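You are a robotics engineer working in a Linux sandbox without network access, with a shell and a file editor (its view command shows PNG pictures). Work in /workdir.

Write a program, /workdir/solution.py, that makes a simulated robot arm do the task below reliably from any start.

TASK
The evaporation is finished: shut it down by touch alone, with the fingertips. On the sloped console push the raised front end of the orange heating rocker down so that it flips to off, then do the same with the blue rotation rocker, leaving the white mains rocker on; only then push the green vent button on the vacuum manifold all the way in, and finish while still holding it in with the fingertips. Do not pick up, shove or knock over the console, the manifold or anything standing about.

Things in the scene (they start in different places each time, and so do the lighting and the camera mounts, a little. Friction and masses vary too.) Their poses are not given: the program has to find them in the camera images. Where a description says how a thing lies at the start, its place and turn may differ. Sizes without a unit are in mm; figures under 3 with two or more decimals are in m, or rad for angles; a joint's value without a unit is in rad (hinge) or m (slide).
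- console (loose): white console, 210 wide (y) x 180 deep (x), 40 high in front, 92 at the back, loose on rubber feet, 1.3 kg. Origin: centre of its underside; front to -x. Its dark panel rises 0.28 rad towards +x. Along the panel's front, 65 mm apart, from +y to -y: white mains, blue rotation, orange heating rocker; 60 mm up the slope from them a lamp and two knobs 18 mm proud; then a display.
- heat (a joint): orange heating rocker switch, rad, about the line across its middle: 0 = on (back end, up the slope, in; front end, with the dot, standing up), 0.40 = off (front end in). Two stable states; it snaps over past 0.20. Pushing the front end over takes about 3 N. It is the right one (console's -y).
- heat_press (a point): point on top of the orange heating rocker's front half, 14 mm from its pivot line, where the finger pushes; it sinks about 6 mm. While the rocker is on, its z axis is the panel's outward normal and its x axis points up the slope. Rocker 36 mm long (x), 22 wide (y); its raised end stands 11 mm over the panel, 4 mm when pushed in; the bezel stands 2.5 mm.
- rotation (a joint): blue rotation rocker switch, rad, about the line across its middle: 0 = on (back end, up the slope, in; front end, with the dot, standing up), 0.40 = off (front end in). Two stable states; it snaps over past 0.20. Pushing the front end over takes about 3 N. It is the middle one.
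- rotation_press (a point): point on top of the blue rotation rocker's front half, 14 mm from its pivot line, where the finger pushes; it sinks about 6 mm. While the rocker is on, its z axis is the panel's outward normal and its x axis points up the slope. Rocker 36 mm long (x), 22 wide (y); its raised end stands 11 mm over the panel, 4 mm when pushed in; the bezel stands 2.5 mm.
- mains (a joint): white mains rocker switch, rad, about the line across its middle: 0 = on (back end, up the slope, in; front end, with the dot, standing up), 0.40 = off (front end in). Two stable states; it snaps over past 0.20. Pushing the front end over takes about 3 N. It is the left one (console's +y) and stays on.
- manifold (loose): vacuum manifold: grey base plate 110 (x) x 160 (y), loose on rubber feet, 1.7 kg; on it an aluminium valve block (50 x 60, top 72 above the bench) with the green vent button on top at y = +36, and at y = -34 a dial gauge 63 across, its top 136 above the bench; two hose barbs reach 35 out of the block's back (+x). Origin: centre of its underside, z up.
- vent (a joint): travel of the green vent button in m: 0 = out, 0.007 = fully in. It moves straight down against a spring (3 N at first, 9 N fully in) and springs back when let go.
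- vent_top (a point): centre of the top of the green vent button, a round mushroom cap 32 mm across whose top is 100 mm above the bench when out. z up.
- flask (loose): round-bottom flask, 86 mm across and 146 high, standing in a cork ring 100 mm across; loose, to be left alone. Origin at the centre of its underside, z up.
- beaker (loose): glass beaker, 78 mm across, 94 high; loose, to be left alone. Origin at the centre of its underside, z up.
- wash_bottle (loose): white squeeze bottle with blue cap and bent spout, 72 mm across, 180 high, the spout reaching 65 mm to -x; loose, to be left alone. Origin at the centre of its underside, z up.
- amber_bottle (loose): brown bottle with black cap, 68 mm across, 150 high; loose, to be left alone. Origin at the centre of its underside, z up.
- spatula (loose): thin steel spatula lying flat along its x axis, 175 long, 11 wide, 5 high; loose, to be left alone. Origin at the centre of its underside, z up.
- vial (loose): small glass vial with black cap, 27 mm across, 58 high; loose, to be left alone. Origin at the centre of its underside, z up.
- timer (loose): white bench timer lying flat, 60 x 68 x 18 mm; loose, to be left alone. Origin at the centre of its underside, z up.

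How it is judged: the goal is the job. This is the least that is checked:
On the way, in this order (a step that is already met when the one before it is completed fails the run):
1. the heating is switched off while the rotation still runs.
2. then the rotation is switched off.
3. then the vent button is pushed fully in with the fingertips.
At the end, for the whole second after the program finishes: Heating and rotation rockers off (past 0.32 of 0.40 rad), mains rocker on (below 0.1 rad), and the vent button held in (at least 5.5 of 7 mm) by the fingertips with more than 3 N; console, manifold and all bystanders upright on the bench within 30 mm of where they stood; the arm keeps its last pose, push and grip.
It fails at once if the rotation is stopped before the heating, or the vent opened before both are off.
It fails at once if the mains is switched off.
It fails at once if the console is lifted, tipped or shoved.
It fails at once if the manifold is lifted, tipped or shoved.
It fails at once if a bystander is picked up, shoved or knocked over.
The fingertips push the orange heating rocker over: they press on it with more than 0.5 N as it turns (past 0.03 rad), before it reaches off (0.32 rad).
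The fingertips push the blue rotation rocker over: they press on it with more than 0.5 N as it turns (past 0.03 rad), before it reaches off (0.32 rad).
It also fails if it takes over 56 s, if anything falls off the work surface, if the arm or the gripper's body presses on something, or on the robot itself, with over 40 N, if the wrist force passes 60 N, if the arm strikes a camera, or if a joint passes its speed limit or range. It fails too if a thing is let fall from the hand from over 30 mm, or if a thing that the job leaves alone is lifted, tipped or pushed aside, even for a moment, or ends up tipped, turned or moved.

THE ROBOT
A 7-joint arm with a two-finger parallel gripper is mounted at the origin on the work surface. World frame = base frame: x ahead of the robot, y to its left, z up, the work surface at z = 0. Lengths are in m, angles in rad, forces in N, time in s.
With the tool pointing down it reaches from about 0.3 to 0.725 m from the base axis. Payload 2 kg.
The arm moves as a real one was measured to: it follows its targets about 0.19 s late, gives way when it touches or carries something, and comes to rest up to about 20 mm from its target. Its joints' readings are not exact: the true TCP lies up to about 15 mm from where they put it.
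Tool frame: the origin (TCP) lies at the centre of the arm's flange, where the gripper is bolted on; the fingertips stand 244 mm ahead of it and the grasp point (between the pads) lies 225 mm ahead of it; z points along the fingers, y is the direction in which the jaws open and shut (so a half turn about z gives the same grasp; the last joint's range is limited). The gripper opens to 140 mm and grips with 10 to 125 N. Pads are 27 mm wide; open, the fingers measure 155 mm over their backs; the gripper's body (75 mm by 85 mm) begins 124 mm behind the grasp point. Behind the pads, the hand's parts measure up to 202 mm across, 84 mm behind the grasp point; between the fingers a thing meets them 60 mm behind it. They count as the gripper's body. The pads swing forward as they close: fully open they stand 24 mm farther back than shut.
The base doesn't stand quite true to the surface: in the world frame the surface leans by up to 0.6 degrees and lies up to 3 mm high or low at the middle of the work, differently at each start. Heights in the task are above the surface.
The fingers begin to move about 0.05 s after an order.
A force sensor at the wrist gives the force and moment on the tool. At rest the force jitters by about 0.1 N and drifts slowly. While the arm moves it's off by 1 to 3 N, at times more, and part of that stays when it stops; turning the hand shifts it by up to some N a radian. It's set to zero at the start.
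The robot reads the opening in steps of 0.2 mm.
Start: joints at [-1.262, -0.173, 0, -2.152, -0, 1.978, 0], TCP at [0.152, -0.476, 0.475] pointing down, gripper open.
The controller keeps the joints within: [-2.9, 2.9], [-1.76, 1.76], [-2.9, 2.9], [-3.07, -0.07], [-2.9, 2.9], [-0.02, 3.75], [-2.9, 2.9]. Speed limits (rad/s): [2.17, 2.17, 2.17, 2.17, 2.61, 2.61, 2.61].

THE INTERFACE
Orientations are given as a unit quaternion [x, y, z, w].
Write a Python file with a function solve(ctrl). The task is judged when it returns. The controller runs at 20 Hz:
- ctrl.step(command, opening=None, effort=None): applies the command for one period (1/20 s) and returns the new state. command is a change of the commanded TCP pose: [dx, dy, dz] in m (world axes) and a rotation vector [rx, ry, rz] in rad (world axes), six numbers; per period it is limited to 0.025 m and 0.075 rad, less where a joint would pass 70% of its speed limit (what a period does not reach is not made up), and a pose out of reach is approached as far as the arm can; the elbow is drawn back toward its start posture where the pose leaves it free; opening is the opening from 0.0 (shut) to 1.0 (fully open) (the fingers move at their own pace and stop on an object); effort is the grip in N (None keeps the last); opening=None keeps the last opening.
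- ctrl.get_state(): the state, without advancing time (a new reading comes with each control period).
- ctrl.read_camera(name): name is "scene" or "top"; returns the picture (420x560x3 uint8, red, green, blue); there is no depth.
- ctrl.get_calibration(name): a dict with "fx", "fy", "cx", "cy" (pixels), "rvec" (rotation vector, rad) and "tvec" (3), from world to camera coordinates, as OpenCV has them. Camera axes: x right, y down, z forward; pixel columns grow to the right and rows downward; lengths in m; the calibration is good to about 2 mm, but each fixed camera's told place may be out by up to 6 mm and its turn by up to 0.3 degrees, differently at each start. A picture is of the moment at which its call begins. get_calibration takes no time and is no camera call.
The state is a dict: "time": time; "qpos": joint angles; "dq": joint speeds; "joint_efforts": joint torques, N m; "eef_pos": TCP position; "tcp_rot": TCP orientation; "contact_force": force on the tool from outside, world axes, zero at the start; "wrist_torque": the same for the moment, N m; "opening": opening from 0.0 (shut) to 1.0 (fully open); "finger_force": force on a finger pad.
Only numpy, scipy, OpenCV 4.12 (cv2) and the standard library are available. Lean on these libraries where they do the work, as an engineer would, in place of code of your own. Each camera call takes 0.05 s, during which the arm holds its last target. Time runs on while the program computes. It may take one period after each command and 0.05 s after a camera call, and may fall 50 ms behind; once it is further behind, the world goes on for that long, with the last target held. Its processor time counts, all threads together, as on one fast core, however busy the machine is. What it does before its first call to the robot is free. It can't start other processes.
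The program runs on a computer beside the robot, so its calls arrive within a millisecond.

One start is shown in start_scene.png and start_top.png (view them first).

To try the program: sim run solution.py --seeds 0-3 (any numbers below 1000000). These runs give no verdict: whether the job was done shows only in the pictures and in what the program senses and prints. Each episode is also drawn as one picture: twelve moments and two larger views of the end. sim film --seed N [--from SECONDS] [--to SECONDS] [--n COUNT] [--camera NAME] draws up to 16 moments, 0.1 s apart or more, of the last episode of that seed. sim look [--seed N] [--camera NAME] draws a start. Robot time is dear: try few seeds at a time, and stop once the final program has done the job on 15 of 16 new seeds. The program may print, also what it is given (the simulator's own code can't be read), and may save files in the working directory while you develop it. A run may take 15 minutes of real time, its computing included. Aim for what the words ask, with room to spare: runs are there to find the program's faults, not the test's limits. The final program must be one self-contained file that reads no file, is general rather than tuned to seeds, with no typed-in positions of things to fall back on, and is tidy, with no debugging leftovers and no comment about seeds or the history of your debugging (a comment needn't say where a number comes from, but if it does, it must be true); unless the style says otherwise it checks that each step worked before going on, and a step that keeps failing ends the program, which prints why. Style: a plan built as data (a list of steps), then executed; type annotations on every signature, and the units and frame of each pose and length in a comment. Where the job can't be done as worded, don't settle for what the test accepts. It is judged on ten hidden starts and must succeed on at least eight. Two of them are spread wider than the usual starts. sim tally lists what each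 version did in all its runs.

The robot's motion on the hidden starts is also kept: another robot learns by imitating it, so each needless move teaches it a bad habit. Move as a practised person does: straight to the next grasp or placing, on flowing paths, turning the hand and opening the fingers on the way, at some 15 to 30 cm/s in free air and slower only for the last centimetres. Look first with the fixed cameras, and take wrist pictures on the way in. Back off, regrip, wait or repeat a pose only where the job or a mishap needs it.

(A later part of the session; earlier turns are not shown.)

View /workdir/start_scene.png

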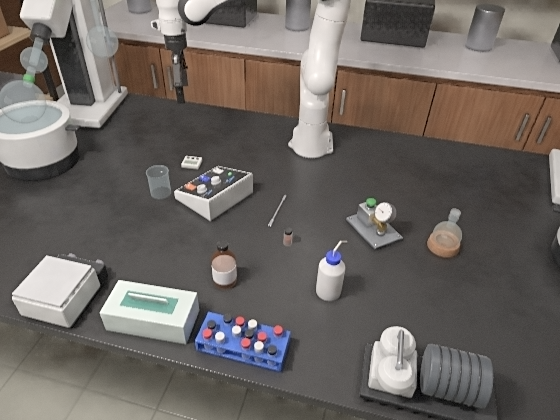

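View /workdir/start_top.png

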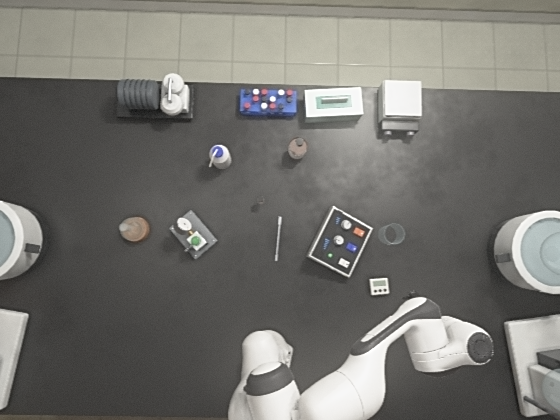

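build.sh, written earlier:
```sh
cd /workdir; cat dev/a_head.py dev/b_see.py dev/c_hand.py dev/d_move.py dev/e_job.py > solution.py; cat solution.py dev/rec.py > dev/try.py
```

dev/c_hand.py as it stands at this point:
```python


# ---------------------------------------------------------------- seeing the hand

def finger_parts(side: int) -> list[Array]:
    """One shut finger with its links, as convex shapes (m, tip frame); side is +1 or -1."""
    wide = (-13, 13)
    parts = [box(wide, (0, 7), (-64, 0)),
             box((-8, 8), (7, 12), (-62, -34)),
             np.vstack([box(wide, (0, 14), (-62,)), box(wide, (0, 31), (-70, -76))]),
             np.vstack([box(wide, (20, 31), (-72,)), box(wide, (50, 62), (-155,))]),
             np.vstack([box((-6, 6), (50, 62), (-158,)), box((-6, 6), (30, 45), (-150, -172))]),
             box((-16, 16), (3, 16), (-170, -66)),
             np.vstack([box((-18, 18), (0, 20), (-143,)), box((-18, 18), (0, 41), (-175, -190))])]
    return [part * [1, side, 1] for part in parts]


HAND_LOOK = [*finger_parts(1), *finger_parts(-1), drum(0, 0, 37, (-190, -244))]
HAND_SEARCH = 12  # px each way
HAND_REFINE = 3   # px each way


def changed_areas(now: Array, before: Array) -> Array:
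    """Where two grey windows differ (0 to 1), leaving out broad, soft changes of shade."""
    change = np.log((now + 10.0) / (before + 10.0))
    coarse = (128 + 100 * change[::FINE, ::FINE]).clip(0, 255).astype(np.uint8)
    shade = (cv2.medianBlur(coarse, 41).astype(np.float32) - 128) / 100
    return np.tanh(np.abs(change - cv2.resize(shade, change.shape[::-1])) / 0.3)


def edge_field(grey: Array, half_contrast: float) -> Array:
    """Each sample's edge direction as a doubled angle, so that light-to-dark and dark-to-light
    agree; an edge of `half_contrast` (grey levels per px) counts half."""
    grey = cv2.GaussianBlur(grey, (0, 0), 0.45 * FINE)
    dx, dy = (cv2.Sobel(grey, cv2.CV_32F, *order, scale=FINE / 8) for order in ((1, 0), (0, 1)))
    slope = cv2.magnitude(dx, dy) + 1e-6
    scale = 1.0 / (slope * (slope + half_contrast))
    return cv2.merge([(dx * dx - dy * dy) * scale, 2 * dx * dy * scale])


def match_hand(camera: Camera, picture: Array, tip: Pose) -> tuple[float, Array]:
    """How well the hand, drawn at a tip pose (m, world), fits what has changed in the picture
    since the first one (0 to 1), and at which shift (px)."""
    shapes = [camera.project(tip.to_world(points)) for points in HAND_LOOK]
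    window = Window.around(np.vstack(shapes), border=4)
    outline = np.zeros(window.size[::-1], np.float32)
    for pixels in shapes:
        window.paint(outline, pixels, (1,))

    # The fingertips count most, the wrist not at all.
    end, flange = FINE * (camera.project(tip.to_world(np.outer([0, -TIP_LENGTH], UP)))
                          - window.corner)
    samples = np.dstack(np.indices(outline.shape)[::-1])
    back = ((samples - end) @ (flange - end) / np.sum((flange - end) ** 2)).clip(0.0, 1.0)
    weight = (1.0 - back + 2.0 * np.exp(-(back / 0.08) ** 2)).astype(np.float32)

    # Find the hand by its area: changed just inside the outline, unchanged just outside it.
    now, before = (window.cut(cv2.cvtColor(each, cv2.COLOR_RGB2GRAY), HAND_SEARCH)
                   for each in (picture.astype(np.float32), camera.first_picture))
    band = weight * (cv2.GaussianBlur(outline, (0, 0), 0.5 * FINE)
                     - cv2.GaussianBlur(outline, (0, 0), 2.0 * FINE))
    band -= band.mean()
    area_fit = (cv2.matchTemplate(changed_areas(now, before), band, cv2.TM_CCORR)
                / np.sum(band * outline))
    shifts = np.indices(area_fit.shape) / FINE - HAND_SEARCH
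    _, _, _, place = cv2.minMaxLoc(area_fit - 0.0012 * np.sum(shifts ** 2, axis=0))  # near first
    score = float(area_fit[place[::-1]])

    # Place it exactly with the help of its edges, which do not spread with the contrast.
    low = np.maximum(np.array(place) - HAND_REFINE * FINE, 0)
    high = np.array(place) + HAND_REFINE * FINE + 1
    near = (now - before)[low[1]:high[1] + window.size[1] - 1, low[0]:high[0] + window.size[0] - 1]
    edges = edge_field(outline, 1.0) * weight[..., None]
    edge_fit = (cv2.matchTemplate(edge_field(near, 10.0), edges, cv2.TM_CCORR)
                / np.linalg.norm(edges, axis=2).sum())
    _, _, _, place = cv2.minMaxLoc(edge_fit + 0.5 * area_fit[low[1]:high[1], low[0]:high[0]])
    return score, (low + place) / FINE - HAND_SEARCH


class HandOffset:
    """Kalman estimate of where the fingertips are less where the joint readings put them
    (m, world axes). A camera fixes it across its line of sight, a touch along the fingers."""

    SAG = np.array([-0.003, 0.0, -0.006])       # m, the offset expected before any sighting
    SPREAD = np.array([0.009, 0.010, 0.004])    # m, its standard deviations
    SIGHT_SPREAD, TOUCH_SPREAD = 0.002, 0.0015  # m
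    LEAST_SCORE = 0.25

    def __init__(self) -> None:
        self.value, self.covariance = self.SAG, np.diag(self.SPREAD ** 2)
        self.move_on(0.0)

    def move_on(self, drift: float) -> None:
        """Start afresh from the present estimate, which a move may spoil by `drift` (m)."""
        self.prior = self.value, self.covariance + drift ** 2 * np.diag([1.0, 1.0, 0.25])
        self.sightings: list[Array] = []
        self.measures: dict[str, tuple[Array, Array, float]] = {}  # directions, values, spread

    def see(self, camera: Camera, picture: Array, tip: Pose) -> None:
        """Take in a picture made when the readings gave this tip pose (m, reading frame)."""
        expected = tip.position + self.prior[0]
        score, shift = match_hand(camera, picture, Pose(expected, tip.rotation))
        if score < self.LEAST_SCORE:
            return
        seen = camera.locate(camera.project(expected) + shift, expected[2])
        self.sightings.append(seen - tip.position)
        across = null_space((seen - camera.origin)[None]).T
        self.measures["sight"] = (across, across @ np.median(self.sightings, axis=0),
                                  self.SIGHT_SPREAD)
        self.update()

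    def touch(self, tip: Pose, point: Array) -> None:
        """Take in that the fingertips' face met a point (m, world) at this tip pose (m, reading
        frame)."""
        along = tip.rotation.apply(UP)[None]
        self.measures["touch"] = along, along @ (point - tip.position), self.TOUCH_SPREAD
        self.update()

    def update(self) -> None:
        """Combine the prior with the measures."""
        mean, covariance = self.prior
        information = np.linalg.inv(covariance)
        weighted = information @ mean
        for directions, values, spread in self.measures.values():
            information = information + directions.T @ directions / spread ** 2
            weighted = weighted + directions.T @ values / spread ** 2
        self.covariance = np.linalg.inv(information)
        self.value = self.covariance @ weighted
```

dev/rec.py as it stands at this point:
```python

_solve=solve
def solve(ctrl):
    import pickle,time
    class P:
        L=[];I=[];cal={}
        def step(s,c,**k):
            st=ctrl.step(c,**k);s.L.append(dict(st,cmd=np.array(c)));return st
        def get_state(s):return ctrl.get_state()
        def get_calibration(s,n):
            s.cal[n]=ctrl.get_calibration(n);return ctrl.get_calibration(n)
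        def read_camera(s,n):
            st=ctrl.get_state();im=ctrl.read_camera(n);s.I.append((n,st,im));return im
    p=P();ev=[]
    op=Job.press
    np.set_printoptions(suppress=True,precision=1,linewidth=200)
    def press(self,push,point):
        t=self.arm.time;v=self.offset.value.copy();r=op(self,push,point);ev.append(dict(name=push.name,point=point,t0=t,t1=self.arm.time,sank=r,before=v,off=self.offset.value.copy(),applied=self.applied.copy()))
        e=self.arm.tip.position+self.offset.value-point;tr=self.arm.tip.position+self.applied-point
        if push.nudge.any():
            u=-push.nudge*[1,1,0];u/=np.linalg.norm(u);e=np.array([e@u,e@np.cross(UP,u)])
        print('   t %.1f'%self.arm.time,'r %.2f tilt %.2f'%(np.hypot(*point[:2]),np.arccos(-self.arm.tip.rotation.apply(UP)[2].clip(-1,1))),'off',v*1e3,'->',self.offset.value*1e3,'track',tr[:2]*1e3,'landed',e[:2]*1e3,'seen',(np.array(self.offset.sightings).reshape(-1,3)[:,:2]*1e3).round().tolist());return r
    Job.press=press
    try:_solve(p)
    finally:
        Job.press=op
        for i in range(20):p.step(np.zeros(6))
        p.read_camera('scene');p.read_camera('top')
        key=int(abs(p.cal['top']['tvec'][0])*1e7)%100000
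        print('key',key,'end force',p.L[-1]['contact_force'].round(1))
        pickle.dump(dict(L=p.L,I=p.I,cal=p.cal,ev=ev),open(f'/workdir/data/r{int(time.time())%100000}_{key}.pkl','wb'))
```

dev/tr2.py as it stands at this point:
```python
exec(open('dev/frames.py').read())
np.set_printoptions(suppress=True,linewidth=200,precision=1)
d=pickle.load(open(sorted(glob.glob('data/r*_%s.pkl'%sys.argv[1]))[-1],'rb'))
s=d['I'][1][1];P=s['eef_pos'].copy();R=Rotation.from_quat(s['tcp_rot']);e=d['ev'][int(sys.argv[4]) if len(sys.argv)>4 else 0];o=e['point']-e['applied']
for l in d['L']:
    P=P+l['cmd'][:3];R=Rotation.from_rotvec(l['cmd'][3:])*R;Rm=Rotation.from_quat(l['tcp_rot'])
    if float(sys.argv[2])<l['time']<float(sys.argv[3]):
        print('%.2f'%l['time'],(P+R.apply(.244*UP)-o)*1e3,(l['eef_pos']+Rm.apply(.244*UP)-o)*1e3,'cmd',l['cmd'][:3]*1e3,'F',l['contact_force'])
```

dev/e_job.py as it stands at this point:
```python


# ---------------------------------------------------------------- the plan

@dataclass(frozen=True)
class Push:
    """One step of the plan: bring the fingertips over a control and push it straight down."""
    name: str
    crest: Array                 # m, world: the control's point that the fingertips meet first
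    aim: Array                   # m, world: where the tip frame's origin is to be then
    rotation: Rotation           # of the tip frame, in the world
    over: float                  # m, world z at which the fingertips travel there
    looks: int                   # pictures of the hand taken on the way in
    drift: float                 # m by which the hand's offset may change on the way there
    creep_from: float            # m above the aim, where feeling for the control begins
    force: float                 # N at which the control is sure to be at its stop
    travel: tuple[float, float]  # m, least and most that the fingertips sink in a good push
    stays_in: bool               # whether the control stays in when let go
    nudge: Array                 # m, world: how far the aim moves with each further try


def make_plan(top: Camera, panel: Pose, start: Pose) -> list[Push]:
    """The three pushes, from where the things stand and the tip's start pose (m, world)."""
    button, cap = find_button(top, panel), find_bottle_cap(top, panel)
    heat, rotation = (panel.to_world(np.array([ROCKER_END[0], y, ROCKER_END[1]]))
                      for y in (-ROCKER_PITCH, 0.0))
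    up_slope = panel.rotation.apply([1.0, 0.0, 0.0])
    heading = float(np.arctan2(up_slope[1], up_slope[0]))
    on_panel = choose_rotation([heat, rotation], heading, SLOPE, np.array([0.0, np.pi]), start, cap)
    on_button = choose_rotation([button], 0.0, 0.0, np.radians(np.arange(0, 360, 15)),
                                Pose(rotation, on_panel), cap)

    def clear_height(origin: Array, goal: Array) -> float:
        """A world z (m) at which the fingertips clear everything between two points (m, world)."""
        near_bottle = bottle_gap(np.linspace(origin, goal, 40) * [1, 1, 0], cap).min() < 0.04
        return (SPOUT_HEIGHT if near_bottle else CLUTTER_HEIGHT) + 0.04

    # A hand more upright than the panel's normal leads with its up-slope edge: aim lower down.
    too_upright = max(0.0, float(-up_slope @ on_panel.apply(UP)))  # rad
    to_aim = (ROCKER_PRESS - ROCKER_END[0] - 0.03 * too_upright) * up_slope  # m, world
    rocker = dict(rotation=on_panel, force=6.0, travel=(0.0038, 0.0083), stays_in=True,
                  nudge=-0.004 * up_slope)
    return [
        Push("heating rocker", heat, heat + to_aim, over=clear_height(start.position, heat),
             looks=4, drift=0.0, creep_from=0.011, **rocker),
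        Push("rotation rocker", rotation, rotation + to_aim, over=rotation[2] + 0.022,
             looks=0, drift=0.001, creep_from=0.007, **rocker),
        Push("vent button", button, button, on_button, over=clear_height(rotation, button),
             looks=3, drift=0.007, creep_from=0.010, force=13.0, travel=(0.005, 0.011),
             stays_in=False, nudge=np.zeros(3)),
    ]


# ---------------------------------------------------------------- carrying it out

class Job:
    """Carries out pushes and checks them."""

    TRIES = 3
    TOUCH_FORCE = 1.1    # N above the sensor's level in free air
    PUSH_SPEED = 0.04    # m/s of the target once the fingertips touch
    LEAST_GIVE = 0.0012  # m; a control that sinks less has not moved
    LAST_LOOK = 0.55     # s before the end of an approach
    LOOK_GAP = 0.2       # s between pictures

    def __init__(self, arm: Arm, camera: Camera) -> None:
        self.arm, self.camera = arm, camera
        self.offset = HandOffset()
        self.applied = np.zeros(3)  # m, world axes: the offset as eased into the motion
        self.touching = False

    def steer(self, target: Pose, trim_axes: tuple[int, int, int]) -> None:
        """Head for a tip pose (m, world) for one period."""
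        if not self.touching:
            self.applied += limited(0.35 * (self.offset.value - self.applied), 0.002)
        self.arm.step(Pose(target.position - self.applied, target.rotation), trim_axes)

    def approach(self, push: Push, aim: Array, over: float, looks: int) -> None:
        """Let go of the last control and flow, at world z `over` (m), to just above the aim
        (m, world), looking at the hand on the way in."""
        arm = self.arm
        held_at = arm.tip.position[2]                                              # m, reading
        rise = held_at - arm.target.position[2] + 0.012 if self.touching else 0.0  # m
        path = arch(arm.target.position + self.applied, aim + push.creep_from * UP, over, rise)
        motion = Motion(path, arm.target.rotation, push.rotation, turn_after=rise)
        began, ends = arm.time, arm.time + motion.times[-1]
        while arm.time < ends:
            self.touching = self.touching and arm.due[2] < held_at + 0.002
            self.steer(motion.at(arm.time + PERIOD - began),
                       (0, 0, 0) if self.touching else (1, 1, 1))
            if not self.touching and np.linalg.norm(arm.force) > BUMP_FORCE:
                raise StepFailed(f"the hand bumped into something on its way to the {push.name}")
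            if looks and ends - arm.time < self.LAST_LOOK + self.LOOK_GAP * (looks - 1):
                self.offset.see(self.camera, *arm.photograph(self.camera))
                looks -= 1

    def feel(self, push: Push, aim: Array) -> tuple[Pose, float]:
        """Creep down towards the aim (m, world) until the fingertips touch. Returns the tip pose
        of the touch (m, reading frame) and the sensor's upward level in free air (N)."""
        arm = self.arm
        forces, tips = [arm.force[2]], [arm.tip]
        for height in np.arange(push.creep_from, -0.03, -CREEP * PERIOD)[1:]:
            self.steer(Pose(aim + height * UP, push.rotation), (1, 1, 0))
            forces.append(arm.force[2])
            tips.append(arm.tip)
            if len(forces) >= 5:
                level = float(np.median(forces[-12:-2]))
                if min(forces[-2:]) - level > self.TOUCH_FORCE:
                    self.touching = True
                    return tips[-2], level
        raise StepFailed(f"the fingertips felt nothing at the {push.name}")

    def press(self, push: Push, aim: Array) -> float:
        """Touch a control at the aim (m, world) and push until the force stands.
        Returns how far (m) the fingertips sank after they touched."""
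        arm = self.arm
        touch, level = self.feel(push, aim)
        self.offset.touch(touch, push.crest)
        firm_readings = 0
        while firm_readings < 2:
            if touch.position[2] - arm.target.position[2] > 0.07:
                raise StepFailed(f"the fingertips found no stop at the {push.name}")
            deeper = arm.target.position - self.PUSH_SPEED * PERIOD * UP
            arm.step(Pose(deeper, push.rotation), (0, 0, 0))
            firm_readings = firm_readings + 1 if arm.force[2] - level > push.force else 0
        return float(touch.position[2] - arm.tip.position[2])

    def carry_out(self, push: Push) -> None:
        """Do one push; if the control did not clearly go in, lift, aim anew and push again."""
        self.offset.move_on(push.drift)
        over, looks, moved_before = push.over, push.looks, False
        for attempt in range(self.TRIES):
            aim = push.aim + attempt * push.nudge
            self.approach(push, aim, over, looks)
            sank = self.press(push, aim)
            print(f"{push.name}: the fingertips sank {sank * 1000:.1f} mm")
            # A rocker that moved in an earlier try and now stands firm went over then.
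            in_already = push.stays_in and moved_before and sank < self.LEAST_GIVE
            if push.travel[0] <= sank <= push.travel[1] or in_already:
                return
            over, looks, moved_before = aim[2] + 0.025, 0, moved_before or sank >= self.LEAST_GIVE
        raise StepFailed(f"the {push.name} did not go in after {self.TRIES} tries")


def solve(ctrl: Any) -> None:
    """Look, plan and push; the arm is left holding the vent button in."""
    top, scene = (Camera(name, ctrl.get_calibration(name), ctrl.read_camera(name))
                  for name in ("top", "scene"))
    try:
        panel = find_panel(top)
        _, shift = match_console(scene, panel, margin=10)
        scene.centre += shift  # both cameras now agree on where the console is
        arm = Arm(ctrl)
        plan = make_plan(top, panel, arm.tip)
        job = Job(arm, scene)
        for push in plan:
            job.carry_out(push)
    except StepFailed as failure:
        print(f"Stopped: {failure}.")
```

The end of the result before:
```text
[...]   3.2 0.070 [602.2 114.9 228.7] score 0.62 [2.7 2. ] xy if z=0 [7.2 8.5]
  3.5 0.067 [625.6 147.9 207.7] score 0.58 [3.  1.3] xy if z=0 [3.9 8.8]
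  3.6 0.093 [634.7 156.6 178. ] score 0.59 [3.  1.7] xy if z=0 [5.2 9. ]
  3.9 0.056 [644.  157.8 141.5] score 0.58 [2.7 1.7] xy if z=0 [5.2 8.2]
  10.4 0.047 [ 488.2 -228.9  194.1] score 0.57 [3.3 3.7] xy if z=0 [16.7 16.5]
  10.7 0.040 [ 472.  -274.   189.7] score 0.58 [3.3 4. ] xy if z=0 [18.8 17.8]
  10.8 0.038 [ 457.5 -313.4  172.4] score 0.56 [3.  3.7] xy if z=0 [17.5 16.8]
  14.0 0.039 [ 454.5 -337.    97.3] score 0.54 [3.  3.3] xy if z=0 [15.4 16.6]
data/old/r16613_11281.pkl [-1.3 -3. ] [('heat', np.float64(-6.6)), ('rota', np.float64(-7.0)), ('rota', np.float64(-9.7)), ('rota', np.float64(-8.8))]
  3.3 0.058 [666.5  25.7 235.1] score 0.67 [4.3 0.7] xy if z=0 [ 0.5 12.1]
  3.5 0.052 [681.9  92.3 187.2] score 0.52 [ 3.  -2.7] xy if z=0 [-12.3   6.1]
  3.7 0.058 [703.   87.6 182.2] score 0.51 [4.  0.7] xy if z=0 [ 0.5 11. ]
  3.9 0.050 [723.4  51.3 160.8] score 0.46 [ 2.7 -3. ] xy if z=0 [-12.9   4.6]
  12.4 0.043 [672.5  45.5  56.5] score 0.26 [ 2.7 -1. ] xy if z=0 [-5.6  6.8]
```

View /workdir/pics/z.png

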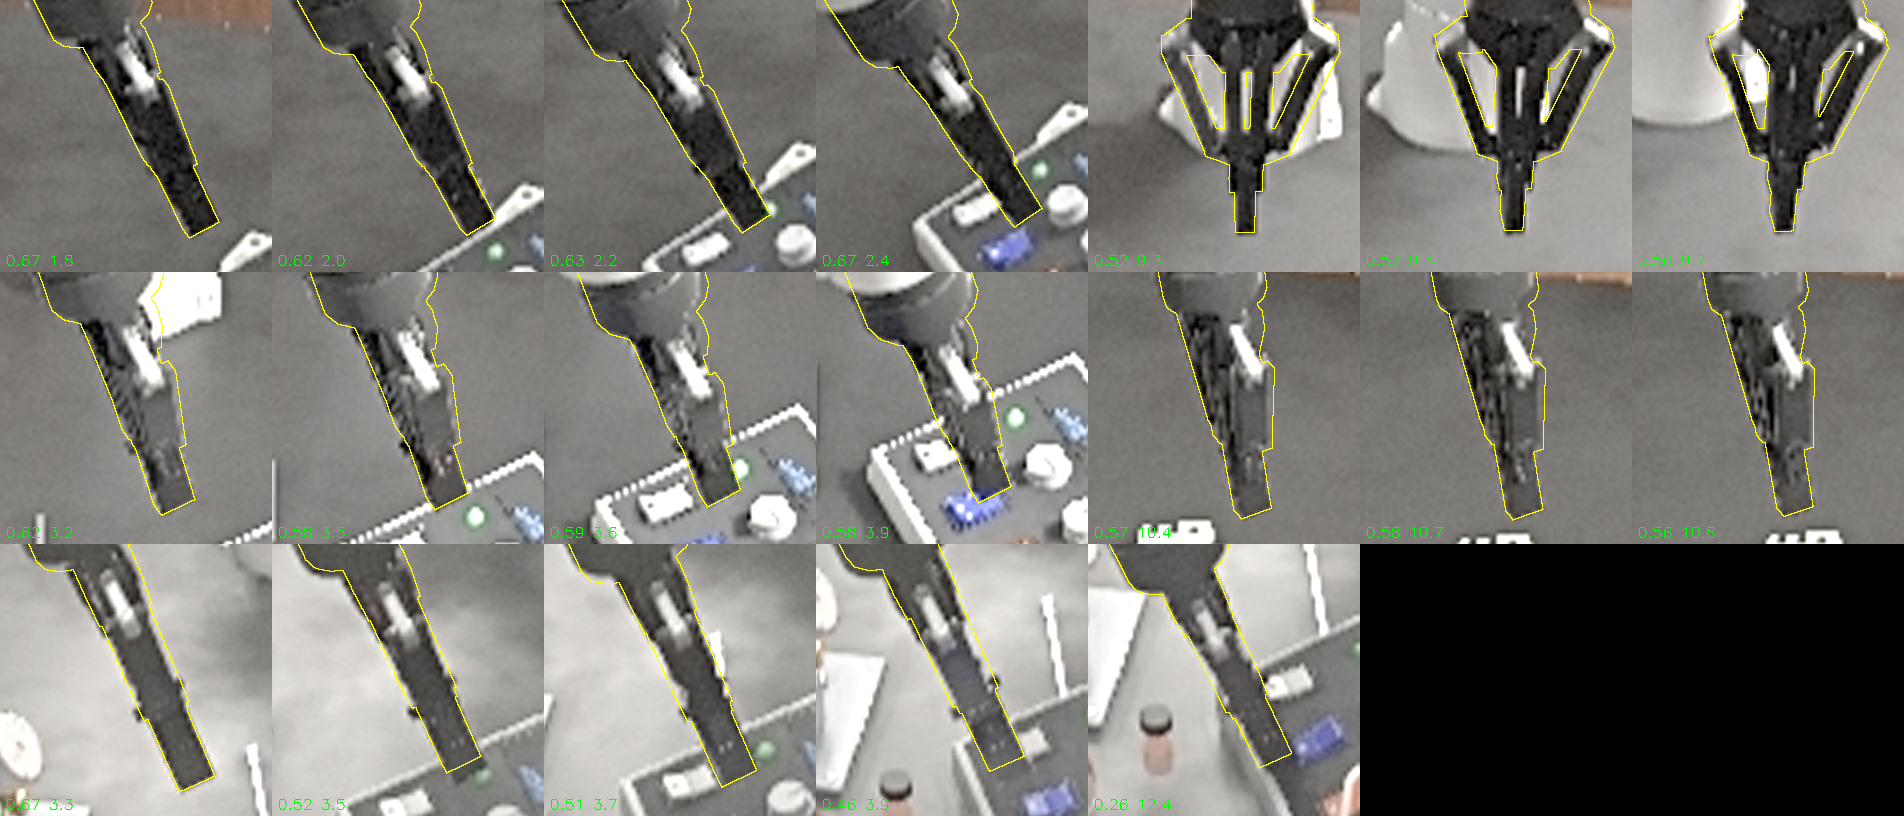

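```bash
cd /workdir; python3 - <<'E'
s=open('dev/c_hand.py').read()
s=s.replace("HAND_REFINE = 3   # px each way\n","")
s=s.replace('''def match_hand(camera: Camera, picture: Array, tip: Pose) -> tuple[float, Array]:
    """How well the hand, drawn at a tip pose (m, world), fits what has changed in the picture
    since the first one (0 to 1), and at which shift (px)."""''','''def match_hand(camera: Camera, picture: Array, tip: Pose) -> Array:
    """How well the hand, drawn at a tip pose (m, world), fits what has changed in the picture
    since the first one (0 to 1), for each shift of up to HAND_SEARCH px."""''')
a=s.index("    # Find the hand by its area");b=s.index("class HandOffset")
s=s[:a]+'''    now, before = (window.cut(cv2.cvtColor(each, cv2.COLOR_RGB2GRAY), HAND_SEARCH)
                   for each in (picture.astype(np.float32), camera.first_picture))
    # The hand's area is changed just inside the outline and unchanged just outside it.
    band = weight * (cv2.GaussianBlur(outline, (0, 0), 0.5 * FINE)
                     - cv2.GaussianBlur(outline, (0, 0), 2.0 * FINE))
    band -= band.mean()
    area_fit = cv2.matchTemplate(changed_areas(now, before), band, cv2.TM_CCORR)
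    # Its edges place it more exactly, as they do not spread with the contrast.
    edges = edge_field(outline, 1.0) * weight[..., None]
    edge_fit = cv2.matchTemplate(edge_field(now - before, 10.0), edges, cv2.TM_CCORR)
    return (area_fit / np.sum(band * outline) + edge_fit / np.linalg.norm(edges, axis=2).sum()) / 2


def best_shift(fit: Array) -> tuple[float, Array]:
    """The score and the shift (px) at the peak of a fit of the hand, small shifts preferred."""
    shifts = np.dstack(np.indices(fit.shape)[::-1]) / FINE - HAND_SEARCH
    peak = np.unravel_index(np.argmax(fit - 0.0008 * np.sum(shifts ** 2, axis=2)), fit.shape)
    return float(fit[peak]), shifts[peak]


'''+s[b:]
s=s.replace("self.sightings: list[Array] = []","self.fits: list[Array] = []")
s=s.replace('''        score, shift = match_hand(camera, picture, Pose(expected, tip.rotation))
        if score < self.LEAST_SCORE:
            return
''','''        self.fits.append(match_hand(camera, picture, Pose(expected, tip.rotation)))
        score, shift = best_shift(np.mean(self.fits, axis=0))
        if score < self.LEAST_SCORE:
            return
''').replace("        self.sightings.append(seen - tip.position)\n","").replace('''(across, across @ np.median(self.sightings, axis=0),
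                                  self.SIGHT_SPREAD)''',"across, across @ (seen - tip.position), self.SIGHT_SPREAD").replace("LEAST_SCORE = 0.25","LEAST_SCORE = 0.2")
open('dev/c_hand.py','w').write(s)
s=open('dev/rec.py').read()
s=s.replace("(np.array(self.offset.sightings).reshape(-1,3)[:,:2]*1e3).round().tolist()","' '.join('%.2f:%.1f,%.1f'%(a,*b) for a,b in map(best_shift,self.offset.fits))")
open('dev/rec.py','w').write(s)
E
sh dev/build.sh; cat > dev/cum.py <<'E'
exec(open('dev/frames.py').read())
import time;cv2.setNumThreads(1)
for f in sys.argv[1:]:
    d=pickle.load(open(f,'rb'));cams={n:Camera(n,d['cal'][n],im) for n,s,im in d['I'][:2]}
    p=find_panel(cams['top']);cams['scene'].centre+=match_console(cams['scene'],p,10)[1];t0=0;F=[];print(f,end='')
    for n,s,im in d['I'][2:-2]:
        if n!='scene':continue
        if s['time']-t0>1:F=[];print('\n   ',end='')
        t0=s['time'];R=Rotation.from_quat(s['tcp_rot']);m=s['eef_pos']+R.apply([0,0,.244]);t=time.time()
        F.append(match_hand(cams[n],im,Pose(m+HandOffset.SAG,R)));t=time.time()-t;a,b=best_shift(F[-1]);c,e=best_shift(np.mean(F,0))
        print('%.2f:%.1f,%.1f [%.1f,%.1f] '%(a,*b,*e),end='')
    print(' t=%.3f'%t)
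E
python3 dev/cum.py data/r*.pkl data/old/*.pkl; python3 dev/tr2.py 54382 3 14 1 | awk 'NR%2==0'
```

```text
data/r16751_74074.pkl
   0.56:5.7,0.3 [5.7,0.3] 0.50:6.0,0.7 [6.0,0.7] 0.49:6.3,0.7 [6.0,0.7] 0.55:6.0,0.3 [6.0,0.3] 
   0.53:5.7,-1.7 [5.7,-1.7] 0.55:5.3,-2.3 [5.7,-1.7] 0.54:5.3,-2.0 [5.3,-2.0]  t=0.048
data/r16762_54382.pkl
   0.49:2.7,1.0 [2.7,1.0] 0.49:3.0,0.7 [2.7,0.7] 0.52:3.0,0.7 [3.0,0.7] 0.47:2.7,0.7 [3.0,0.7] 
   0.45:3.0,2.7 [3.0,2.7] 0.47:2.7,2.7 [2.7,2.7] 0.46:2.3,2.7 [2.7,2.7]  t=0.045
data/old/r15702_74074.pkl
   0.52:6.0,0.3 [6.0,0.3] 0.51:6.0,0.3 [6.0,0.3] 0.56:6.0,0.3 [6.0,0.3] 
   0.48:6.0,0.3 [6.0,0.3] 0.49:6.3,0.7 [6.3,0.7] 0.48:6.3,0.7 [6.3,0.7] 
   0.48:6.3,0.3 [6.3,0.3] 0.44:6.3,0.3 [6.3,0.3] 0.47:6.3,0.7 [6.3,0.3]  t=0.079
data/old/r15705_11281.pkl
   0.56:4.3,0.0 [4.3,0.0] 0.48:4.0,-0.7 [4.0,-0.7] 0.44:4.0,-0.3 [4.0,-0.3] 
   0.44:3.7,-0.7 [3.7,-0.7] 
   0.49:0.0,-8.7 [0.0,-8.7] 
   0.48:0.0,-8.3 [0.0,-8.3]  t=0.079
data/old/r15708_49368.pkl
   0.35:1.3,-1.0 [1.3,-1.0] 0.30:1.3,-1.3 [1.3,-1.3] 0.23:2.0,-1.7 [1.3,-1.3] 
   0.36:1.3,-1.3 [1.3,-1.3] 
   0.37:0.7,-2.0 [0.7,-2.0] 0.30:0.7,-2.3 [0.7,-2.0]  t=0.083
data/old/r15718_54382.pkl
   0.43:2.7,0.3 [2.7,0.3] 0.39:3.0,0.7 [2.7,0.3] 0.53:2.7,0.7 [2.7,0.3] 
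   0.50:2.7,0.7 [2.7,0.7] 
   0.45:2.7,3.0 [2.7,3.0] 0.41:2.3,2.0 [2.3,2.3]  t=0.068
data/old/r16593_49368.pkl
   0.39:1.0,-1.0 [1.0,-1.0] 0.36:1.0,-1.3 [1.0,-1.0] 0.29:1.7,-1.3 [1.0,-1.3] 0.30:1.3,-0.7 [1.3,-1.0]  t=0.069
data/old/r16593_74074.pkl
   0.56:6.0,0.3 [6.0,0.3] 0.52:6.0,0.3 [6.0,0.3] 0.54:5.7,0.3 [5.7,0.3] 0.50:6.0,0.7 [5.7,0.3]  t=0.075
data/old/r16600_54382.pkl
   0.48:2.3,1.0 [2.3,1.0] 0.45:3.0,0.3 [2.7,0.7] 0.49:3.0,0.7 [3.0,0.7] 0.51:2.3,0.3 [2.7,0.7]  t=0.055
data/old/r16613_11281.pkl
   0.64:4.0,-0.3 [4.0,-0.3] 0.53:2.0,-5.3 [4.0,-0.3] 0.54:0.0,-9.7 [4.0,-0.3] 0.43:2.3,-4.0 [4.0,-0.3]  t=0.051
3.10 [ 24.5  -8.3 161. ] [-12.6 -46.6 168.9] cmd [ 8.4  9.7 -4.2] F [ 0.3 -0.1 -0.2]
3.20 [ 38.7   9.5 150. ] [  3.7 -25.6 165.5] cmd [ 6.8  7.8 -6.1] F [-0.3 -0.6  0.7]
3.35 [ 50.8  23.  130.6] [ 26.    4.5 153.6] cmd [  7.1   6.6 -13.1] F [1.7 0.3 0.9]
3.45 [ 55.8  24.7 115.1] [ 35.1  18.  141.5] cmd [ 2.6  0.9 -8.3] F [0.3 1.4 0.6]
3.60 [60.7 27.4 86.1] [ 41.8  26.1 119.5] cmd [  1.3   0.2 -10.9] F [0.1 0.2 0.6]
3.75 [60.8 28.5 57.7] [49.6 27.1 93.5] cmd [ -0.7   0.9 -17.1] F [-0.   0.   0.3]
3.85 [60.9 29.1 45.5] [53.5 27.9 75.3] cmd [ 0.3  0.4 -6. ] F [ 0.2 -0.2  1.2]
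4.00 [59.7 29.6 34.2] [56.7 29.7 50.2] cmd [-0.1  0.3 -2.7] F [ 0.8  0.4 -0.9]
4.10 [59.5 30.2 28.5] [57.1 30.6 38.7] cmd [-0.3  0.3 -2.6] F [ 0.5 -0.4 -0.9]
4.20 [59.3 31.2 24. ] [57.  30.6 30.9] cmd [-0.1  0.5 -2.3] F [-0.3  0.1 -0.2]
4.30 [59.1 32.2 19.9] [56.8 30.3 26.1] cmd [-0.1  0.5 -2.1] F [ 0.6 -0.2 -0.3]
4.40 [58.8 33.2 16.3] [56.7 30.1 22.7] cmd [-0.1  0.5 -1.7] F [ 0.6  0.  -0.1]
4.50 [58.6 34.2 13.8] [56.5 30.1 19.5] cmd [-0.1  0.5 -1.3] F [-0.   0.6  0.4]
4.60 [58.6 35.2 11.3] [56.2 30.1 16.2] cmd [-0.   0.5 -1.3] F [ 0.3 -0.1  0.2]
4.70 [58.6 36.   8.8] [56.  30.7 13.4] cmd [ 0.   0.3 -1.3] F [ 0.2 -0.5  0.3]
4.80 [58.7 36.4  6.3] [55.9 31.5 10.8] cmd [ 0.   0.2 -1.3] F [ 0.5 -0.  -0.2]
4.90 [58.7 36.7  3.8] [55.9 32.2  8.4] cmd [ 0.   0.1 -1.3] F [ 0.3 -0.2 -0.2]
5.00 [58.7 37.   1.3] [55.9 32.6  5.9] cmd [ 0.   0.1 -1.3] F [ 0.1  0.  -0.6]
5.10 [58.7 37.2 -1.2] [55.9 32.8  3.4] cmd [-0.   0.1 -1.3] F [ 0.5 -0.4 -0.5]
5.20 [58.7 37.4 -3.7] [56.  33.   0.9] cmd [-0.   0.1 -1.3] F [ 0.1 -0.  -0.4]
5.30 [58.7 37.4 -6.2] [56.  33.1 -0.5] cmd [-0.  -0.1 -1.3] F [-0.3 -0.4  1.8]
5.40 [ 58.7  37.4 -10.2] [56.  33.1 -1.2] cmd [ 0.  0. -2.] F [-0.5 -0.3  2.4]
5.50 [ 58.7  37.4 -14.2] [56.  33.1 -2.8] cmd [ 0.  0. -2.] F [-0.8 -0.4  2.2]
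5.60 [ 58.7  37.4 -18.2] [55.7 33.6 -6.2] cmd [ 0.  0. -2.] F [-0.4  0.5  1.5]
5.70 [ 58.7  37.4 -22.2] [55.9 33.8 -6.8] cmd [ 0.  0. -2.] F [-0.7 -1.5  8.6]
5.80 [ 58.7  37.4 -16.9] [56.  33.8 -6.9] cmd [0.  0.  3.3] F [-2.3 -2.2 10.8]
5.90 [58.7 37.4 -6.2] [56.1 33.9 -6.8] cmd [0.  0.  6.1] F [-3.5 -2.   9.6]
6.00 [58.7 37.4  6.7] [56.3 33.9 -6.6] cmd [0.  0.  5.9] F [-3.5 -1.4  4.4]
6.10 [58.  36.9 15. ] [56.7 34.  -5.8] cmd [-0.7 -0.4  3.8] F [-0.   0.  -0.7]
6.20 [52.7 33.9 21.4] [58.5 34.6 -2.7] cmd [-3.6 -2.   3.3] F [ 0.7  0.2 -0.9]
6.30 [41.4 27.9 25.9] [60.8 34.7  3.2] cmd [-6.3 -3.3  1.9] F [ 0.9 -0.3 -1. ]
6.40 [24.9 19.4 27.3] [60.9 32.9 10.4] cmd [-8.7 -4.5  0.3] F [1.1 0.2 0.1]
6.50 [ 9.4 11.3 26.9] [53.3 28.2 15.7] cmd [-6.9 -3.7 -0.2] F [ 1.1 -0.2  0.2]
6.60 [ 0.5  5.8 25.8] [37.9 21.2 18.7] cmd [-3.7 -2.5 -0.7] F [-0.2 -0.6 -0.3]
6.70 [-4.3  2.5 23.2] [22.3 13.3 20.3] cmd [-2.2 -1.3 -1.4] F [ 0.3 -0.  -0.6]
6.80 [-7.2  1.1 19.5] [10.7  6.3 20.4] cmd [-1.2 -0.5 -2. ] F [ 0.6 -0.3 -0.1]
6.90 [-7.4  1.1 15.4] [ 2.8  1.9 18.4] cmd [ 0.3  0.1 -2.1] F [-0.5 -0.6  0.3]
7.00 [-5.6  1.6 12.1] [-2.1  0.1 14.7] cmd [ 1.   0.2 -1.4] F [-0.  -0.5  0.2]
7.10 [-3.6  1.8 10.1] [-4.4 -0.2 10.5] cmd [ 0.9  0.1 -1.3] F [-0.4 -0.2 -0.3]
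7.20 [-1.6  2.2  7.6] [-5.3 -0.5  8.1] cmd [ 1.   0.3 -1.3] F [-0.4 -0.1 -0.2]
7.30 [-0.1  2.7  5.1] [-5.1 -0.8  7.5] cmd [ 0.7  0.3 -1.3] F [-0.2 -0.1  0.1]
7.40 [1.1 3.2 2.6] [-4.3 -1.2  7.1] cmd [ 0.6  0.2 -1.3] F [-0.2  0.1  0.2]
7.50 [2.3 3.6 0.1] [-3.7 -1.3  5.7] cmd [ 0.5  0.2 -1.3] F [-0.1  0.   0.1]
7.60 [ 3.2  4.  -2.4] [-3.2 -1.2  3.3] cmd [ 0.5  0.2 -1.3] F [ 0.  -0.2  0.3]
7.70 [ 4.1  4.2 -4.9] [-2.9 -0.9  0.3] cmd [ 0.4  0.1 -1.3] F [ 0.1 -0.3  0.6]
7.80 [ 5.1  4.4 -7.4] [-2.8 -0.9 -1.5] cmd [ 0.5  0.2 -1.3] F [-0.4 -0.5  1.6]
7.90 [  5.1   4.4 -11.4] [-2.8 -0.8 -2.8] cmd [ 0.  0. -2.] F [-0.9 -0.7  1.4]
8.00 [  5.1   4.4 -15.4] [-2.9 -0.5 -5.3] cmd [ 0.  0. -2.] F [-0.4 -0.4  1.2]
8.10 [  5.1   4.4 -19.4] [-2.3 -0.3 -6.9] cmd [ 0.  0. -2.] F [-0.6 -0.9  6.3]
8.20 [  5.1   4.4 -14.1] [-2.2 -0.2 -7. ] cmd [0.  0.  3.3] F [-2.1 -1.2  7.9]
8.30 [ 5.1  4.4 -3.4] [-2.2 -0.2 -6.9] cmd [0.  0.  6.1] F [-2.7 -1.3  7.8]
8.40 [ 5.1  4.4 12.9] [-2.  -0.2 -6.7] cmd [-0.   0.   8.8] F [-2.7 -1.   2.8]
8.50 [ 5.1  4.4 34.6] [ 0.5  0.2 -4.7] cmd [-0.1  0.3 11.7] F [-0.1 -0.7 -1.7]
8.60 [ 1.6  3.8 62.5] [5.3 1.1 3.7] cmd [-2.2  0.2 13.6] F [ 0.8 -0.3 -2.8]
8.70 [-1.5 -0.2 84.4] [ 7.4  1.8 22.2] cmd [-2.  -1.9 10.3] F [ 0.7 -0.1 -2.3]
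8.80 [-6.1 -9.5 99.8] [ 7.6  1.2 48.3] cmd [-2.9 -4.4  7.2] F [0.9 0.1 0.2]
8.90 [-12.  -23.9 110.3] [ 5.7 -2.4 74.5] cmd [-3.5 -6.8  5.1] F [0.9 0.9 0.8]
9.00 [-18.5 -43.1 117.8] [ 2.3 -9.8 95.4] cmd [-4.  -8.8  3.8] F [-0.9  0.6  0.9]
9.10 [-27.  -66.8 122.5] [ -0.8 -21.7 109.7] cmd [ -5.3 -10.6   2.5] F [0.3 1.1 1.1]
9.20 [-36.6 -93.2 126.2] [ -5.3 -40.7 117. ] cmd [ -5.9 -11.1   2.4] F [ 1.   1.6 -0.6]
9.30 [ -45.8 -118.4  128.9] [-11.9 -66.  119.8] cmd [ -5.7 -10.2   1.7] F [ 1.   0.4 -0.1]
9.40 [ -54.1 -142.2  130. ] [-20.8 -94.3 121.5] cmd [-5.2 -9.4  0.9] F [0.6 0.3 0.2]
9.50 [ -61.  -165.7  130.3] [ -31.5 -121.6  123.6] cmd [-4.6 -9.4  0.6] F [ 0.3 -1.1 -0.8]
9.60 [ -66.5 -189.9  130.3] [ -43.1 -146.4  125.8] cmd [-4.  -9.9  0.4] F [ 0.4 -1.2 -0.7]
9.70 [ -71.4 -215.1  130.2] [ -52.8 -169.7  127.7] cmd [ -4.  -10.3   0.3] F [ 0.6 -0.5  0.3]
9.80 [ -77.3 -240.6  130.3] [ -59.8 -193.2  128.4] cmd [ -4.5 -10.5   0.4] F [ 0.2 -0.3 -0.3]
9.90 [ -83.5 -266.2  130.7] [ -65.8 -217.7  128.3] cmd [ -4.5 -10.7   0.4] F [ 0.2  0.  -0.2]
10.00 [ -89.6 -291.7  131.3] [ -72.  -243.1  127.8] cmd [ -4.4 -10.9   0.5] F [-0.5  0.7  0.8]
10.10 [ -95.9 -317.3  131.8] [ -78.4 -269.1  127.6] cmd [ -4.4 -11.1   0.4] F [ 0.6 -0.3 -0.4]
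10.20 [-102.3 -343.   131.8] [ -85.  -294.9  127.8] cmd [ -4.3 -11.4  -0.1] F [-0.2 -0.4  0. ]
10.30 [-108.9 -368.8  130.1] [ -91.8 -320.6  128.3] cmd [ -4.1 -11.8  -1.1] F [ 0.9 -0.2 -0.5]
10.40 [-115.5 -394.6  125.8] [ -98.7 -346.1  128.3] cmd [ -3.9 -12.   -2.5] F [-0.3  0.3 -0. ]
10.55 [-125.5 -429.2  114. ] [-110.4 -383.1  126.3] cmd [ -7.3 -21.2  -8.4] F [ 0.3 -0.6 -0.3]
10.65 [-131.  -448.1  101.9] [-118.5 -403.9  123.5] cmd [-2.5 -9.3 -6.6] F [0.9 1.1 0.4]
10.80 [-133.8 -459.2   83. ] [-130.1 -435.   111.9] cmd [ 0.1 -1.5 -6. ] F [-0.8 -0.9  1.2]
10.95 [-133.2 -461.    69.4] [-136.6 -455.    92.3] cmd [ 0.  -0.3 -7.7] F [-0.2 -1.4 -0.1]
11.05 [-132.3 -461.7   64.5] [-137.6 -459.6   79.1] cmd [ 0.5 -0.5 -2.5] F [-0.  -0.1  0.1]
11.15 [-132.3 -462.9   60.9] [-136.8 -460.7   68.8] cmd [ 0.  -0.7 -1.6] F [-0.   0.4 -0.9]
11.25 [-132.3 -464.1   58.1] [-135.8 -461.    62.4] cmd [-0.  -0.6 -1.4] F [-0.3  0.2 -0.5]
11.35 [-132.6 -465.3   55.2] [-135.  -461.5   59.1] cmd [-0.2 -0.6 -1.4] F [ 0.1 -0.  -0.2]
11.45 [-132.9 -466.3   53.5] [-134.8 -462.7   57.4] cmd [-0.2 -0.4 -1.2] F [-0.  -0.1  0.1]
11.55 [-133.1 -466.9   51. ] [-135.2 -464.    56. ] cmd [-0.  -0.3 -1.2] F [ 0.1 -0.   0.2]
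11.65 [-133.2 -467.3   48.5] [-135.7 -465.3   54.4] cmd [-0.  -0.2 -1.2] F [ 0.  -0.2  0.1]
11.75 [-133.2 -467.6   46. ] [-136.  -466.1   52.3] cmd [-0.  -0.1 -1.2] F [0.5 0.1 0.3]
11.85 [-133.3 -467.8   43.5] [-136.1 -466.4   49.8] cmd [-0.1 -0.2 -1.2] F [ 0.5 -0.2  0.4]
11.95 [-133.5 -468.1   41. ] [-136.  -466.5   47.1] cmd [-0.  -0.1 -1.2] F [0.3 0.  0.7]
12.05 [-133.6 -468.2   38.5] [-136.  -466.6   44.4] cmd [-0.  -0.1 -1.2] F [ 0.5 -0.1  0.1]
12.15 [-133.7 -468.3   36. ] [-136.1 -466.8   41.8] cmd [-0.1 -0.  -1.2] F [ 0.3  0.4 -0.1]
12.25 [-133.7 -468.4   33.5] [-136.1 -466.9   39.3] cmd [-0.  -0.  -1.2] F [ 0.4  0.  -0.1]
12.35 [-133.9 -468.4   31. ] [-136.1 -467.    37.9] cmd [-0.1 -0.  -1.2] F [-0.4  0.2  3.2]
12.45 [-133.9 -468.4   27. ] [-136.1 -467.    37.8] cmd [ 0.  0. -2.] F [-0.6  0.5  3.7]
12.55 [-133.9 -468.4   23. ] [-136.1 -466.9   36.9] cmd [ 0.  0. -2.] F [-0.7  0.3  4.3]
12.65 [-133.9 -468.4   19. ] [-136.1 -466.9   35.2] cmd [ 0.  0. -2.] F [-1.2  0.5  5.9]
12.75 [-133.9 -468.4   15. ] [-136.  -466.9   33.3] cmd [ 0.  0. -2.] F [-1.2  1.   7.3]
12.85 [-133.9 -468.4   11. ] [-136.  -466.9   31.6] cmd [ 0.  0. -2.] F [-2.1  1.3  9.2]
12.95 [-133.9 -468.4    7. ] [-135.9 -466.9   31.3] cmd [ 0.  0. -2.] F [-3.8  2.4 13.9]
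13.05 [-133.9 -468.4    5. ] [-136.  -466.9   31.3] cmd [0. 0. 0.] F [-3.7  2.5 16.1]
13.15 [-133.9 -468.4    5. ] [-136.  -466.9   31.2] cmd [0. 0. 0.] F [-4.3  2.7 17.8]
13.25 [-133.9 -468.4    5. ] [-136.  -466.9   31.2] cmd [0. 0. 0.] F [-4.8  2.8 18.7]
13.35 [-133.9 -468.4    5. ] [-136.  -466.9   31.2] cmd [0. 0. 0.] F [-4.9  2.7 18.9]
13.45 [-133.9 -468.4    5. ] [-136.  -466.9   31.2] cmd [0. 0. 0.] F [-5.   2.6 19. ]
13.55 [-133.9 -468.4    5. ] [-136.  -466.9   31.1] cmd [0. 0. 0.] F [-4.9  2.6 19. ]
13.65 [-133.9 -468.4    5. ] [-136.  -466.9   31.2] cmd [0. 0. 0.] F [-4.8  2.7 19.1]
13.75 [-133.9 -468.4    5. ] [-136.  -466.9   31.2] cmd [0. 0. 0.] F [-4.9  2.7 19.2]
13.85 [-133.9 -468.4    5. ] [-136.  -466.9   31.1] cmd [0. 0. 0.] F [-5.   2.4 19.1]
13.95 [-133.9 -468.4    5. ] [-136.  -466.9   31.1] cmd [0. 0. 0.] F [-4.9  2.5 18.9]
```

```bash
cd /workdir; python3 - <<'E'
s=open('dev/e_job.py').read()
a=s.index("    def feel(");b=s.index("    def carry_out")
s=s[:a]+'''    def feel(self, push: Push, aim: Array) -> tuple[list[Pose], list[float]]:
        """Creep down towards the aim (m, world) until the fingertips touch. Returns the tip
        poses (m, reading frame) and the upward forces (N) read on the way."""
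        tips, forces = [], []
        for height in np.arange(push.creep_from, -0.03, -CREEP * PERIOD)[1:]:
            self.steer(Pose(aim + height * UP, push.rotation), (1, 1, 0))
            tips.append(self.arm.tip)
            forces.append(self.arm.force[2])
            if len(forces) >= 5 and min(forces[-2:]) - np.median(forces[:-2]) > self.TOUCH_FORCE:
                self.touching = True
                return tips, forces
        raise StepFailed(f"the fingertips felt nothing at the {push.name}")

    def press(self, push: Push, aim: Array) -> float:
        """Touch a control at the aim (m, world) and push until the force stands.
        Returns how far (m) the fingertips sank after they touched."""
        arm = self.arm
        tips, forces = self.feel(push, aim)
        level = np.median(forces[:-2])  # N, what the sensor reads in free air
        while min(forces[-2:]) - level < push.force:
            if tips[0].position[2] - arm.target.position[2] > 0.1:
                raise StepFailed(f"the fingertips found no stop at the {push.name}")
            deeper = arm.target.position - self.PUSH_SPEED * PERIOD * UP
            arm.step(Pose(deeper, push.rotation), (0, 0, 0))
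            tips.append(arm.tip)
            forces.append(arm.force[2])

        # Over the whole stroke, the touch is the reading that best parts free air from contact.
        contact = np.minimum(np.array(forces) - level, 2 * self.PARTING_FORCE) - self.PARTING_FORCE
        touch = tips[int(np.argmin(np.cumsum(contact) - contact))]
        self.offset.touch(touch, push.crest)
        return float(touch.position[2] - arm.tip.position[2])

'''+s[b:]
s=s.replace("    TOUCH_FORCE = 1.1    # N above the sensor's level in free air\n","    TOUCH_FORCE = 1.2    # N above the sensor's level in free air: a sure touch\n    PARTING_FORCE = 0.8  # N, between the sensor's noise and a rocker's lightest resistance\n")
s=s.replace("            if looks and ends - arm.time < self.LAST_LOOK + self.LOOK_GAP * (looks - 1):","            look_due = ends - arm.time < self.LAST_LOOK + self.LOOK_GAP * (looks - 1)\n            if looks and look_due and arm.state[\"opening\"] < 0.03:")
open('dev/e_job.py','w').write(s)
E
python3 -c "
import pickle,glob
d=pickle.load(open(glob.glob('data/r*')[0],'rb'));print([(round(l['time'],2),round(l['opening'],3)) for l in d['L'][:40:3]])"
mv data/r*.pkl data/old/; sh dev/build.sh; sim run dev/try.py --seeds 4-9
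```

```text
[(0.15, 1.0), (0.3, 0.751), (0.45, 0.484), (0.6, 0.215), (0.75, 0.002), (0.9, 0.0), (1.05, 0.0), (1.2, 0.0), (1.35, 0.0), (1.5, 0.0), (1.65, 0.0), (1.8, 0.0), (2.0, 0.0), (2.2, 0.0)]
seed 4: ran (14.35 s)
  peaks (forces smoothed over 0.04 s; joint_speed as a share of its limit): {'wrist_N': 20.08, 'joint_speed': 0.38}
  printed:
       t 5.5 r 0.72 tilt 0.34 off [-5.9 10.2 -5.7] -> [-8.5 10.  -8.5] track [-0.5 -0.1] landed [1.3 2.8] seen 0.64:4.0,-0.3 0.59:4.3,0.0 0.53:4.0,-0.7 0.45:4.3,-0.3
    heating rocker: the fingertips sank 6.5 mm
       t 8.0 r 0.66 tilt 0.34 off [-8.5 10.  -8.5] -> [-8.6 10.1 -8.7] track [-3.4  0. ] landed [1.7 3.1] seen 
    rotation rocker: the fingertips sank 6.4 mm
       t 11.9 r 0.59 tilt 0.01 off [-8.6 10.1 -8.7] -> [-10.3   9.4 -10.3] track [ 0.3 -0.4] landed [-1.4 -1. ] seen 0.62:0.3,0.3 0.59:0.0,0.0 0.57:0.0,0.0
    vent button: the fingertips sank 7.0 mm
    key 11281 end force [-3.8  2.  19. ]
seed 5: ran (14.66 s, 0.06 s of it while the program computed)
  peaks (forces smoothed over 0.04 s; joint_speed as a share of its limit): {'wrist_N': 19.4, 'joint_speed': 0.49}
  printed:
       t 4.9 r 0.69 tilt 0.20 off [-6.7  8.6 -5.9] -> [-6.   8.9 -5.2] track [-1.5  0.4] landed [ 1.  -0.3] seen 0.52:3.3,-0.3 0.56:3.3,-0.7 0.52:3.3,0.0 0.49:3.7,-0.7
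    heating rocker: the fingertips sank 5.5 mm
       t 7.3 r 0.68 tilt 0.20 off [-6.   8.9 -5.2] -> [-5.7  9.  -4.9] track [-3.2  3.3] landed [ 4.1 -1.7] seen 
    rotation rocker: the fingertips sank 5.1 mm
       t 12.3 r 0.55 tilt 0.02 off [-12.6   6.3  -2.9] -> [-17.7   6.7  -7.5] track [ 0.8 -0.3] landed [-4.3  0.1] seen 0.52:-0.7,-2.3 0.46:-0.7,-2.3 0.47:-1.0,-2.7
    vent button: the fingertips sank 6.7 mm
    key 72508 end force [-6.8 -4.  18.2]
seed 6: ran (13.91 s, 0.06 s of it while the program computed)
  peaks (forces smoothed over 0.04 s; joint_speed as a share of its limit): {'wrist_N': 16.59, 'joint_speed': 0.37}
  printed:
       t 5.1 r 0.53 tilt 0.31 off [-4.   4.8 -6. ] -> [-5.1  4.7 -7.2] track [1.  0.7] landed [0.4 0.4] seen 0.47:1.3,-0.3 0.44:1.7,0.0 0.38:2.0,0.0 0.42:1.7,0.0
    heating rocker: the fingertips sank 6.7 mm
       t 7.5 r 0.48 tilt 0.30 off [-5.1  4.7 -7.2] -> [-5.   4.7 -7. ] track [-1.9 -0. ] landed [-1.1  1.4] seen 
    rotation rocker: the fingertips sank 6.3 mm
       t 11.5 r 0.57 tilt 0.02 off [-3.   6.2 -7.6] -> [-5.1  5.4 -9.5] track [ 1.5 -0.3] landed [-0.5 -1.1] seen 0.47:0.0,0.3 0.54:0.3,0.7 0.54:0.3,0.7
    vent button: the fingertips sank 7.2 mm
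    key 51829 end force [-6.2  2.3 14.8]
seed 7: ran (13.9 s)
  peaks (forces smoothed over 0.04 s; joint_speed as a share of its limit): {'wrist_N': 18.32, 'joint_speed': 0.38}
  printed:
       t 4.5 r 0.64 tilt 0.31 off [-3.  0. -6.] -> [-4.1  2.  -7.2] track [-0.3  0.1] landed [2.6 0.1] seen 0.11:0.3,-2.0 0.10:0.3,-1.7 0.27:3.0,1.3 0.32:-1.3,-6.0
    heating rocker: the fingertips sank 6.0 mm
       t 7.0 r 0.60 tilt 0.31 off [-4.1  2.  -7.2] -> [-4.   1.9 -7.1] track [-2.1  1.9] landed [2.5 0.8] seen 
    rotation rocker: the fingertips sank 6.5 mm
       t 11.5 r 0.59 tilt 0.01 off [-4.   1.9 -7.1] -> [ -2.6  -1.1 -10.8] track [ 1.6 -0.9] landed [ 3.1 -3.8] seen 0.08:0.7,-2.0 0.07:-4.3,2.0 0.05:0.7,-1.0
    vent button: the fingertips sank 7.1 mm
    key 81418 end force [-7.1 -1.4 17.2]
seed 8: ran (15.2 s)
  peaks (forces smoothed over 0.04 s; joint_speed as a share of its limit): {'wrist_N': 19.01, 'joint_speed': 0.39}
  printed:
       t 5.7 r 0.61 tilt 0.30 off [-9.7  1.1 -4.4] -> [-9.7  1.1 -4.4] track [ 0.5 -0.2] landed [-0.1 -0.4] seen 0.46:0.7,-2.0 0.46:0.7,-1.7 0.50:0.7,-2.0 0.50:0.7,-2.0
    heating rocker: the fingertips sank 6.8 mm
       t 8.1 r 0.55 tilt 0.29 off [-9.7  1.1 -4.4] -> [-9.5  1.1 -4.2] track [-1.9 -0.8] landed [-0.9  1.7] seen 
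    rotation rocker: the fingertips sank 6.3 mm
       t 12.8 r 0.62 tilt 0.01 off [-6.9  3.8 -5.3] -> [-9.6  2.6 -7.8] track [2.6 0.1] landed [-0.1 -1.1] seen 0.67:0.7,0.7 0.61:0.7,1.0 0.57:0.3,0.7
    vent button: the fingertips sank 7.3 mm
    key 14792 end force [-3.   1.7 18.1]
seed 9: ran (14.05 s)
  peaks (forces smoothed over 0.04 s; joint_speed as a share of its limit): {'wrist_N': 17.28, 'joint_speed': 0.47}
  printed:
       t 5.1 r 0.72 tilt 0.11 off [-0.3 10.3 -7.3] -> [ 0.1 10.5 -6.9] track [-0.6  0.5] landed [ 0.6 -0.3] seen 0.44:3.3,1.7 0.45:3.3,1.3 0.51:3.7,2.0 0.42:1.0,-7.0
    heating rocker: the fingertips sank 5.0 mm
       t 7.5 r 0.68 tilt 0.11 off [ 0.1 10.5 -6.9] -> [ 0.1 10.5 -6.9] track [-3.9  2.5] landed [4.4 1.8] seen 
    rotation rocker: the fingertips sank 4.0 mm
       t 11.7 r 0.64 tilt 0.01 off [-4.2  7.  -5.7] -> [-4.4  7.  -5.9] track [ 1.5 -1.7] landed [ 1.3 -1.7] seen 0.32:-1.0,-2.7 0.40:-1.0,-1.7 0.43:-1.0,-1.7
    vent button: the fingertips sank 6.7 mm
    key 37352 end force [-5.   0.2 16.3]
seed 4 drawn, picture: /workdir/pics/film_38_4.png
seed 5 drawn, picture: /workdir/pics/film_38_5.png
seed 6 drawn, picture: /workdir/pics/film_38_6.png
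seed 7 drawn, picture: /workdir/pics/film_38_7.png
seed 8 drawn, picture: /workdir/pics/film_38_8.png
seed 9 drawn, picture: /workdir/pics/film_38_9.png
6 run
```

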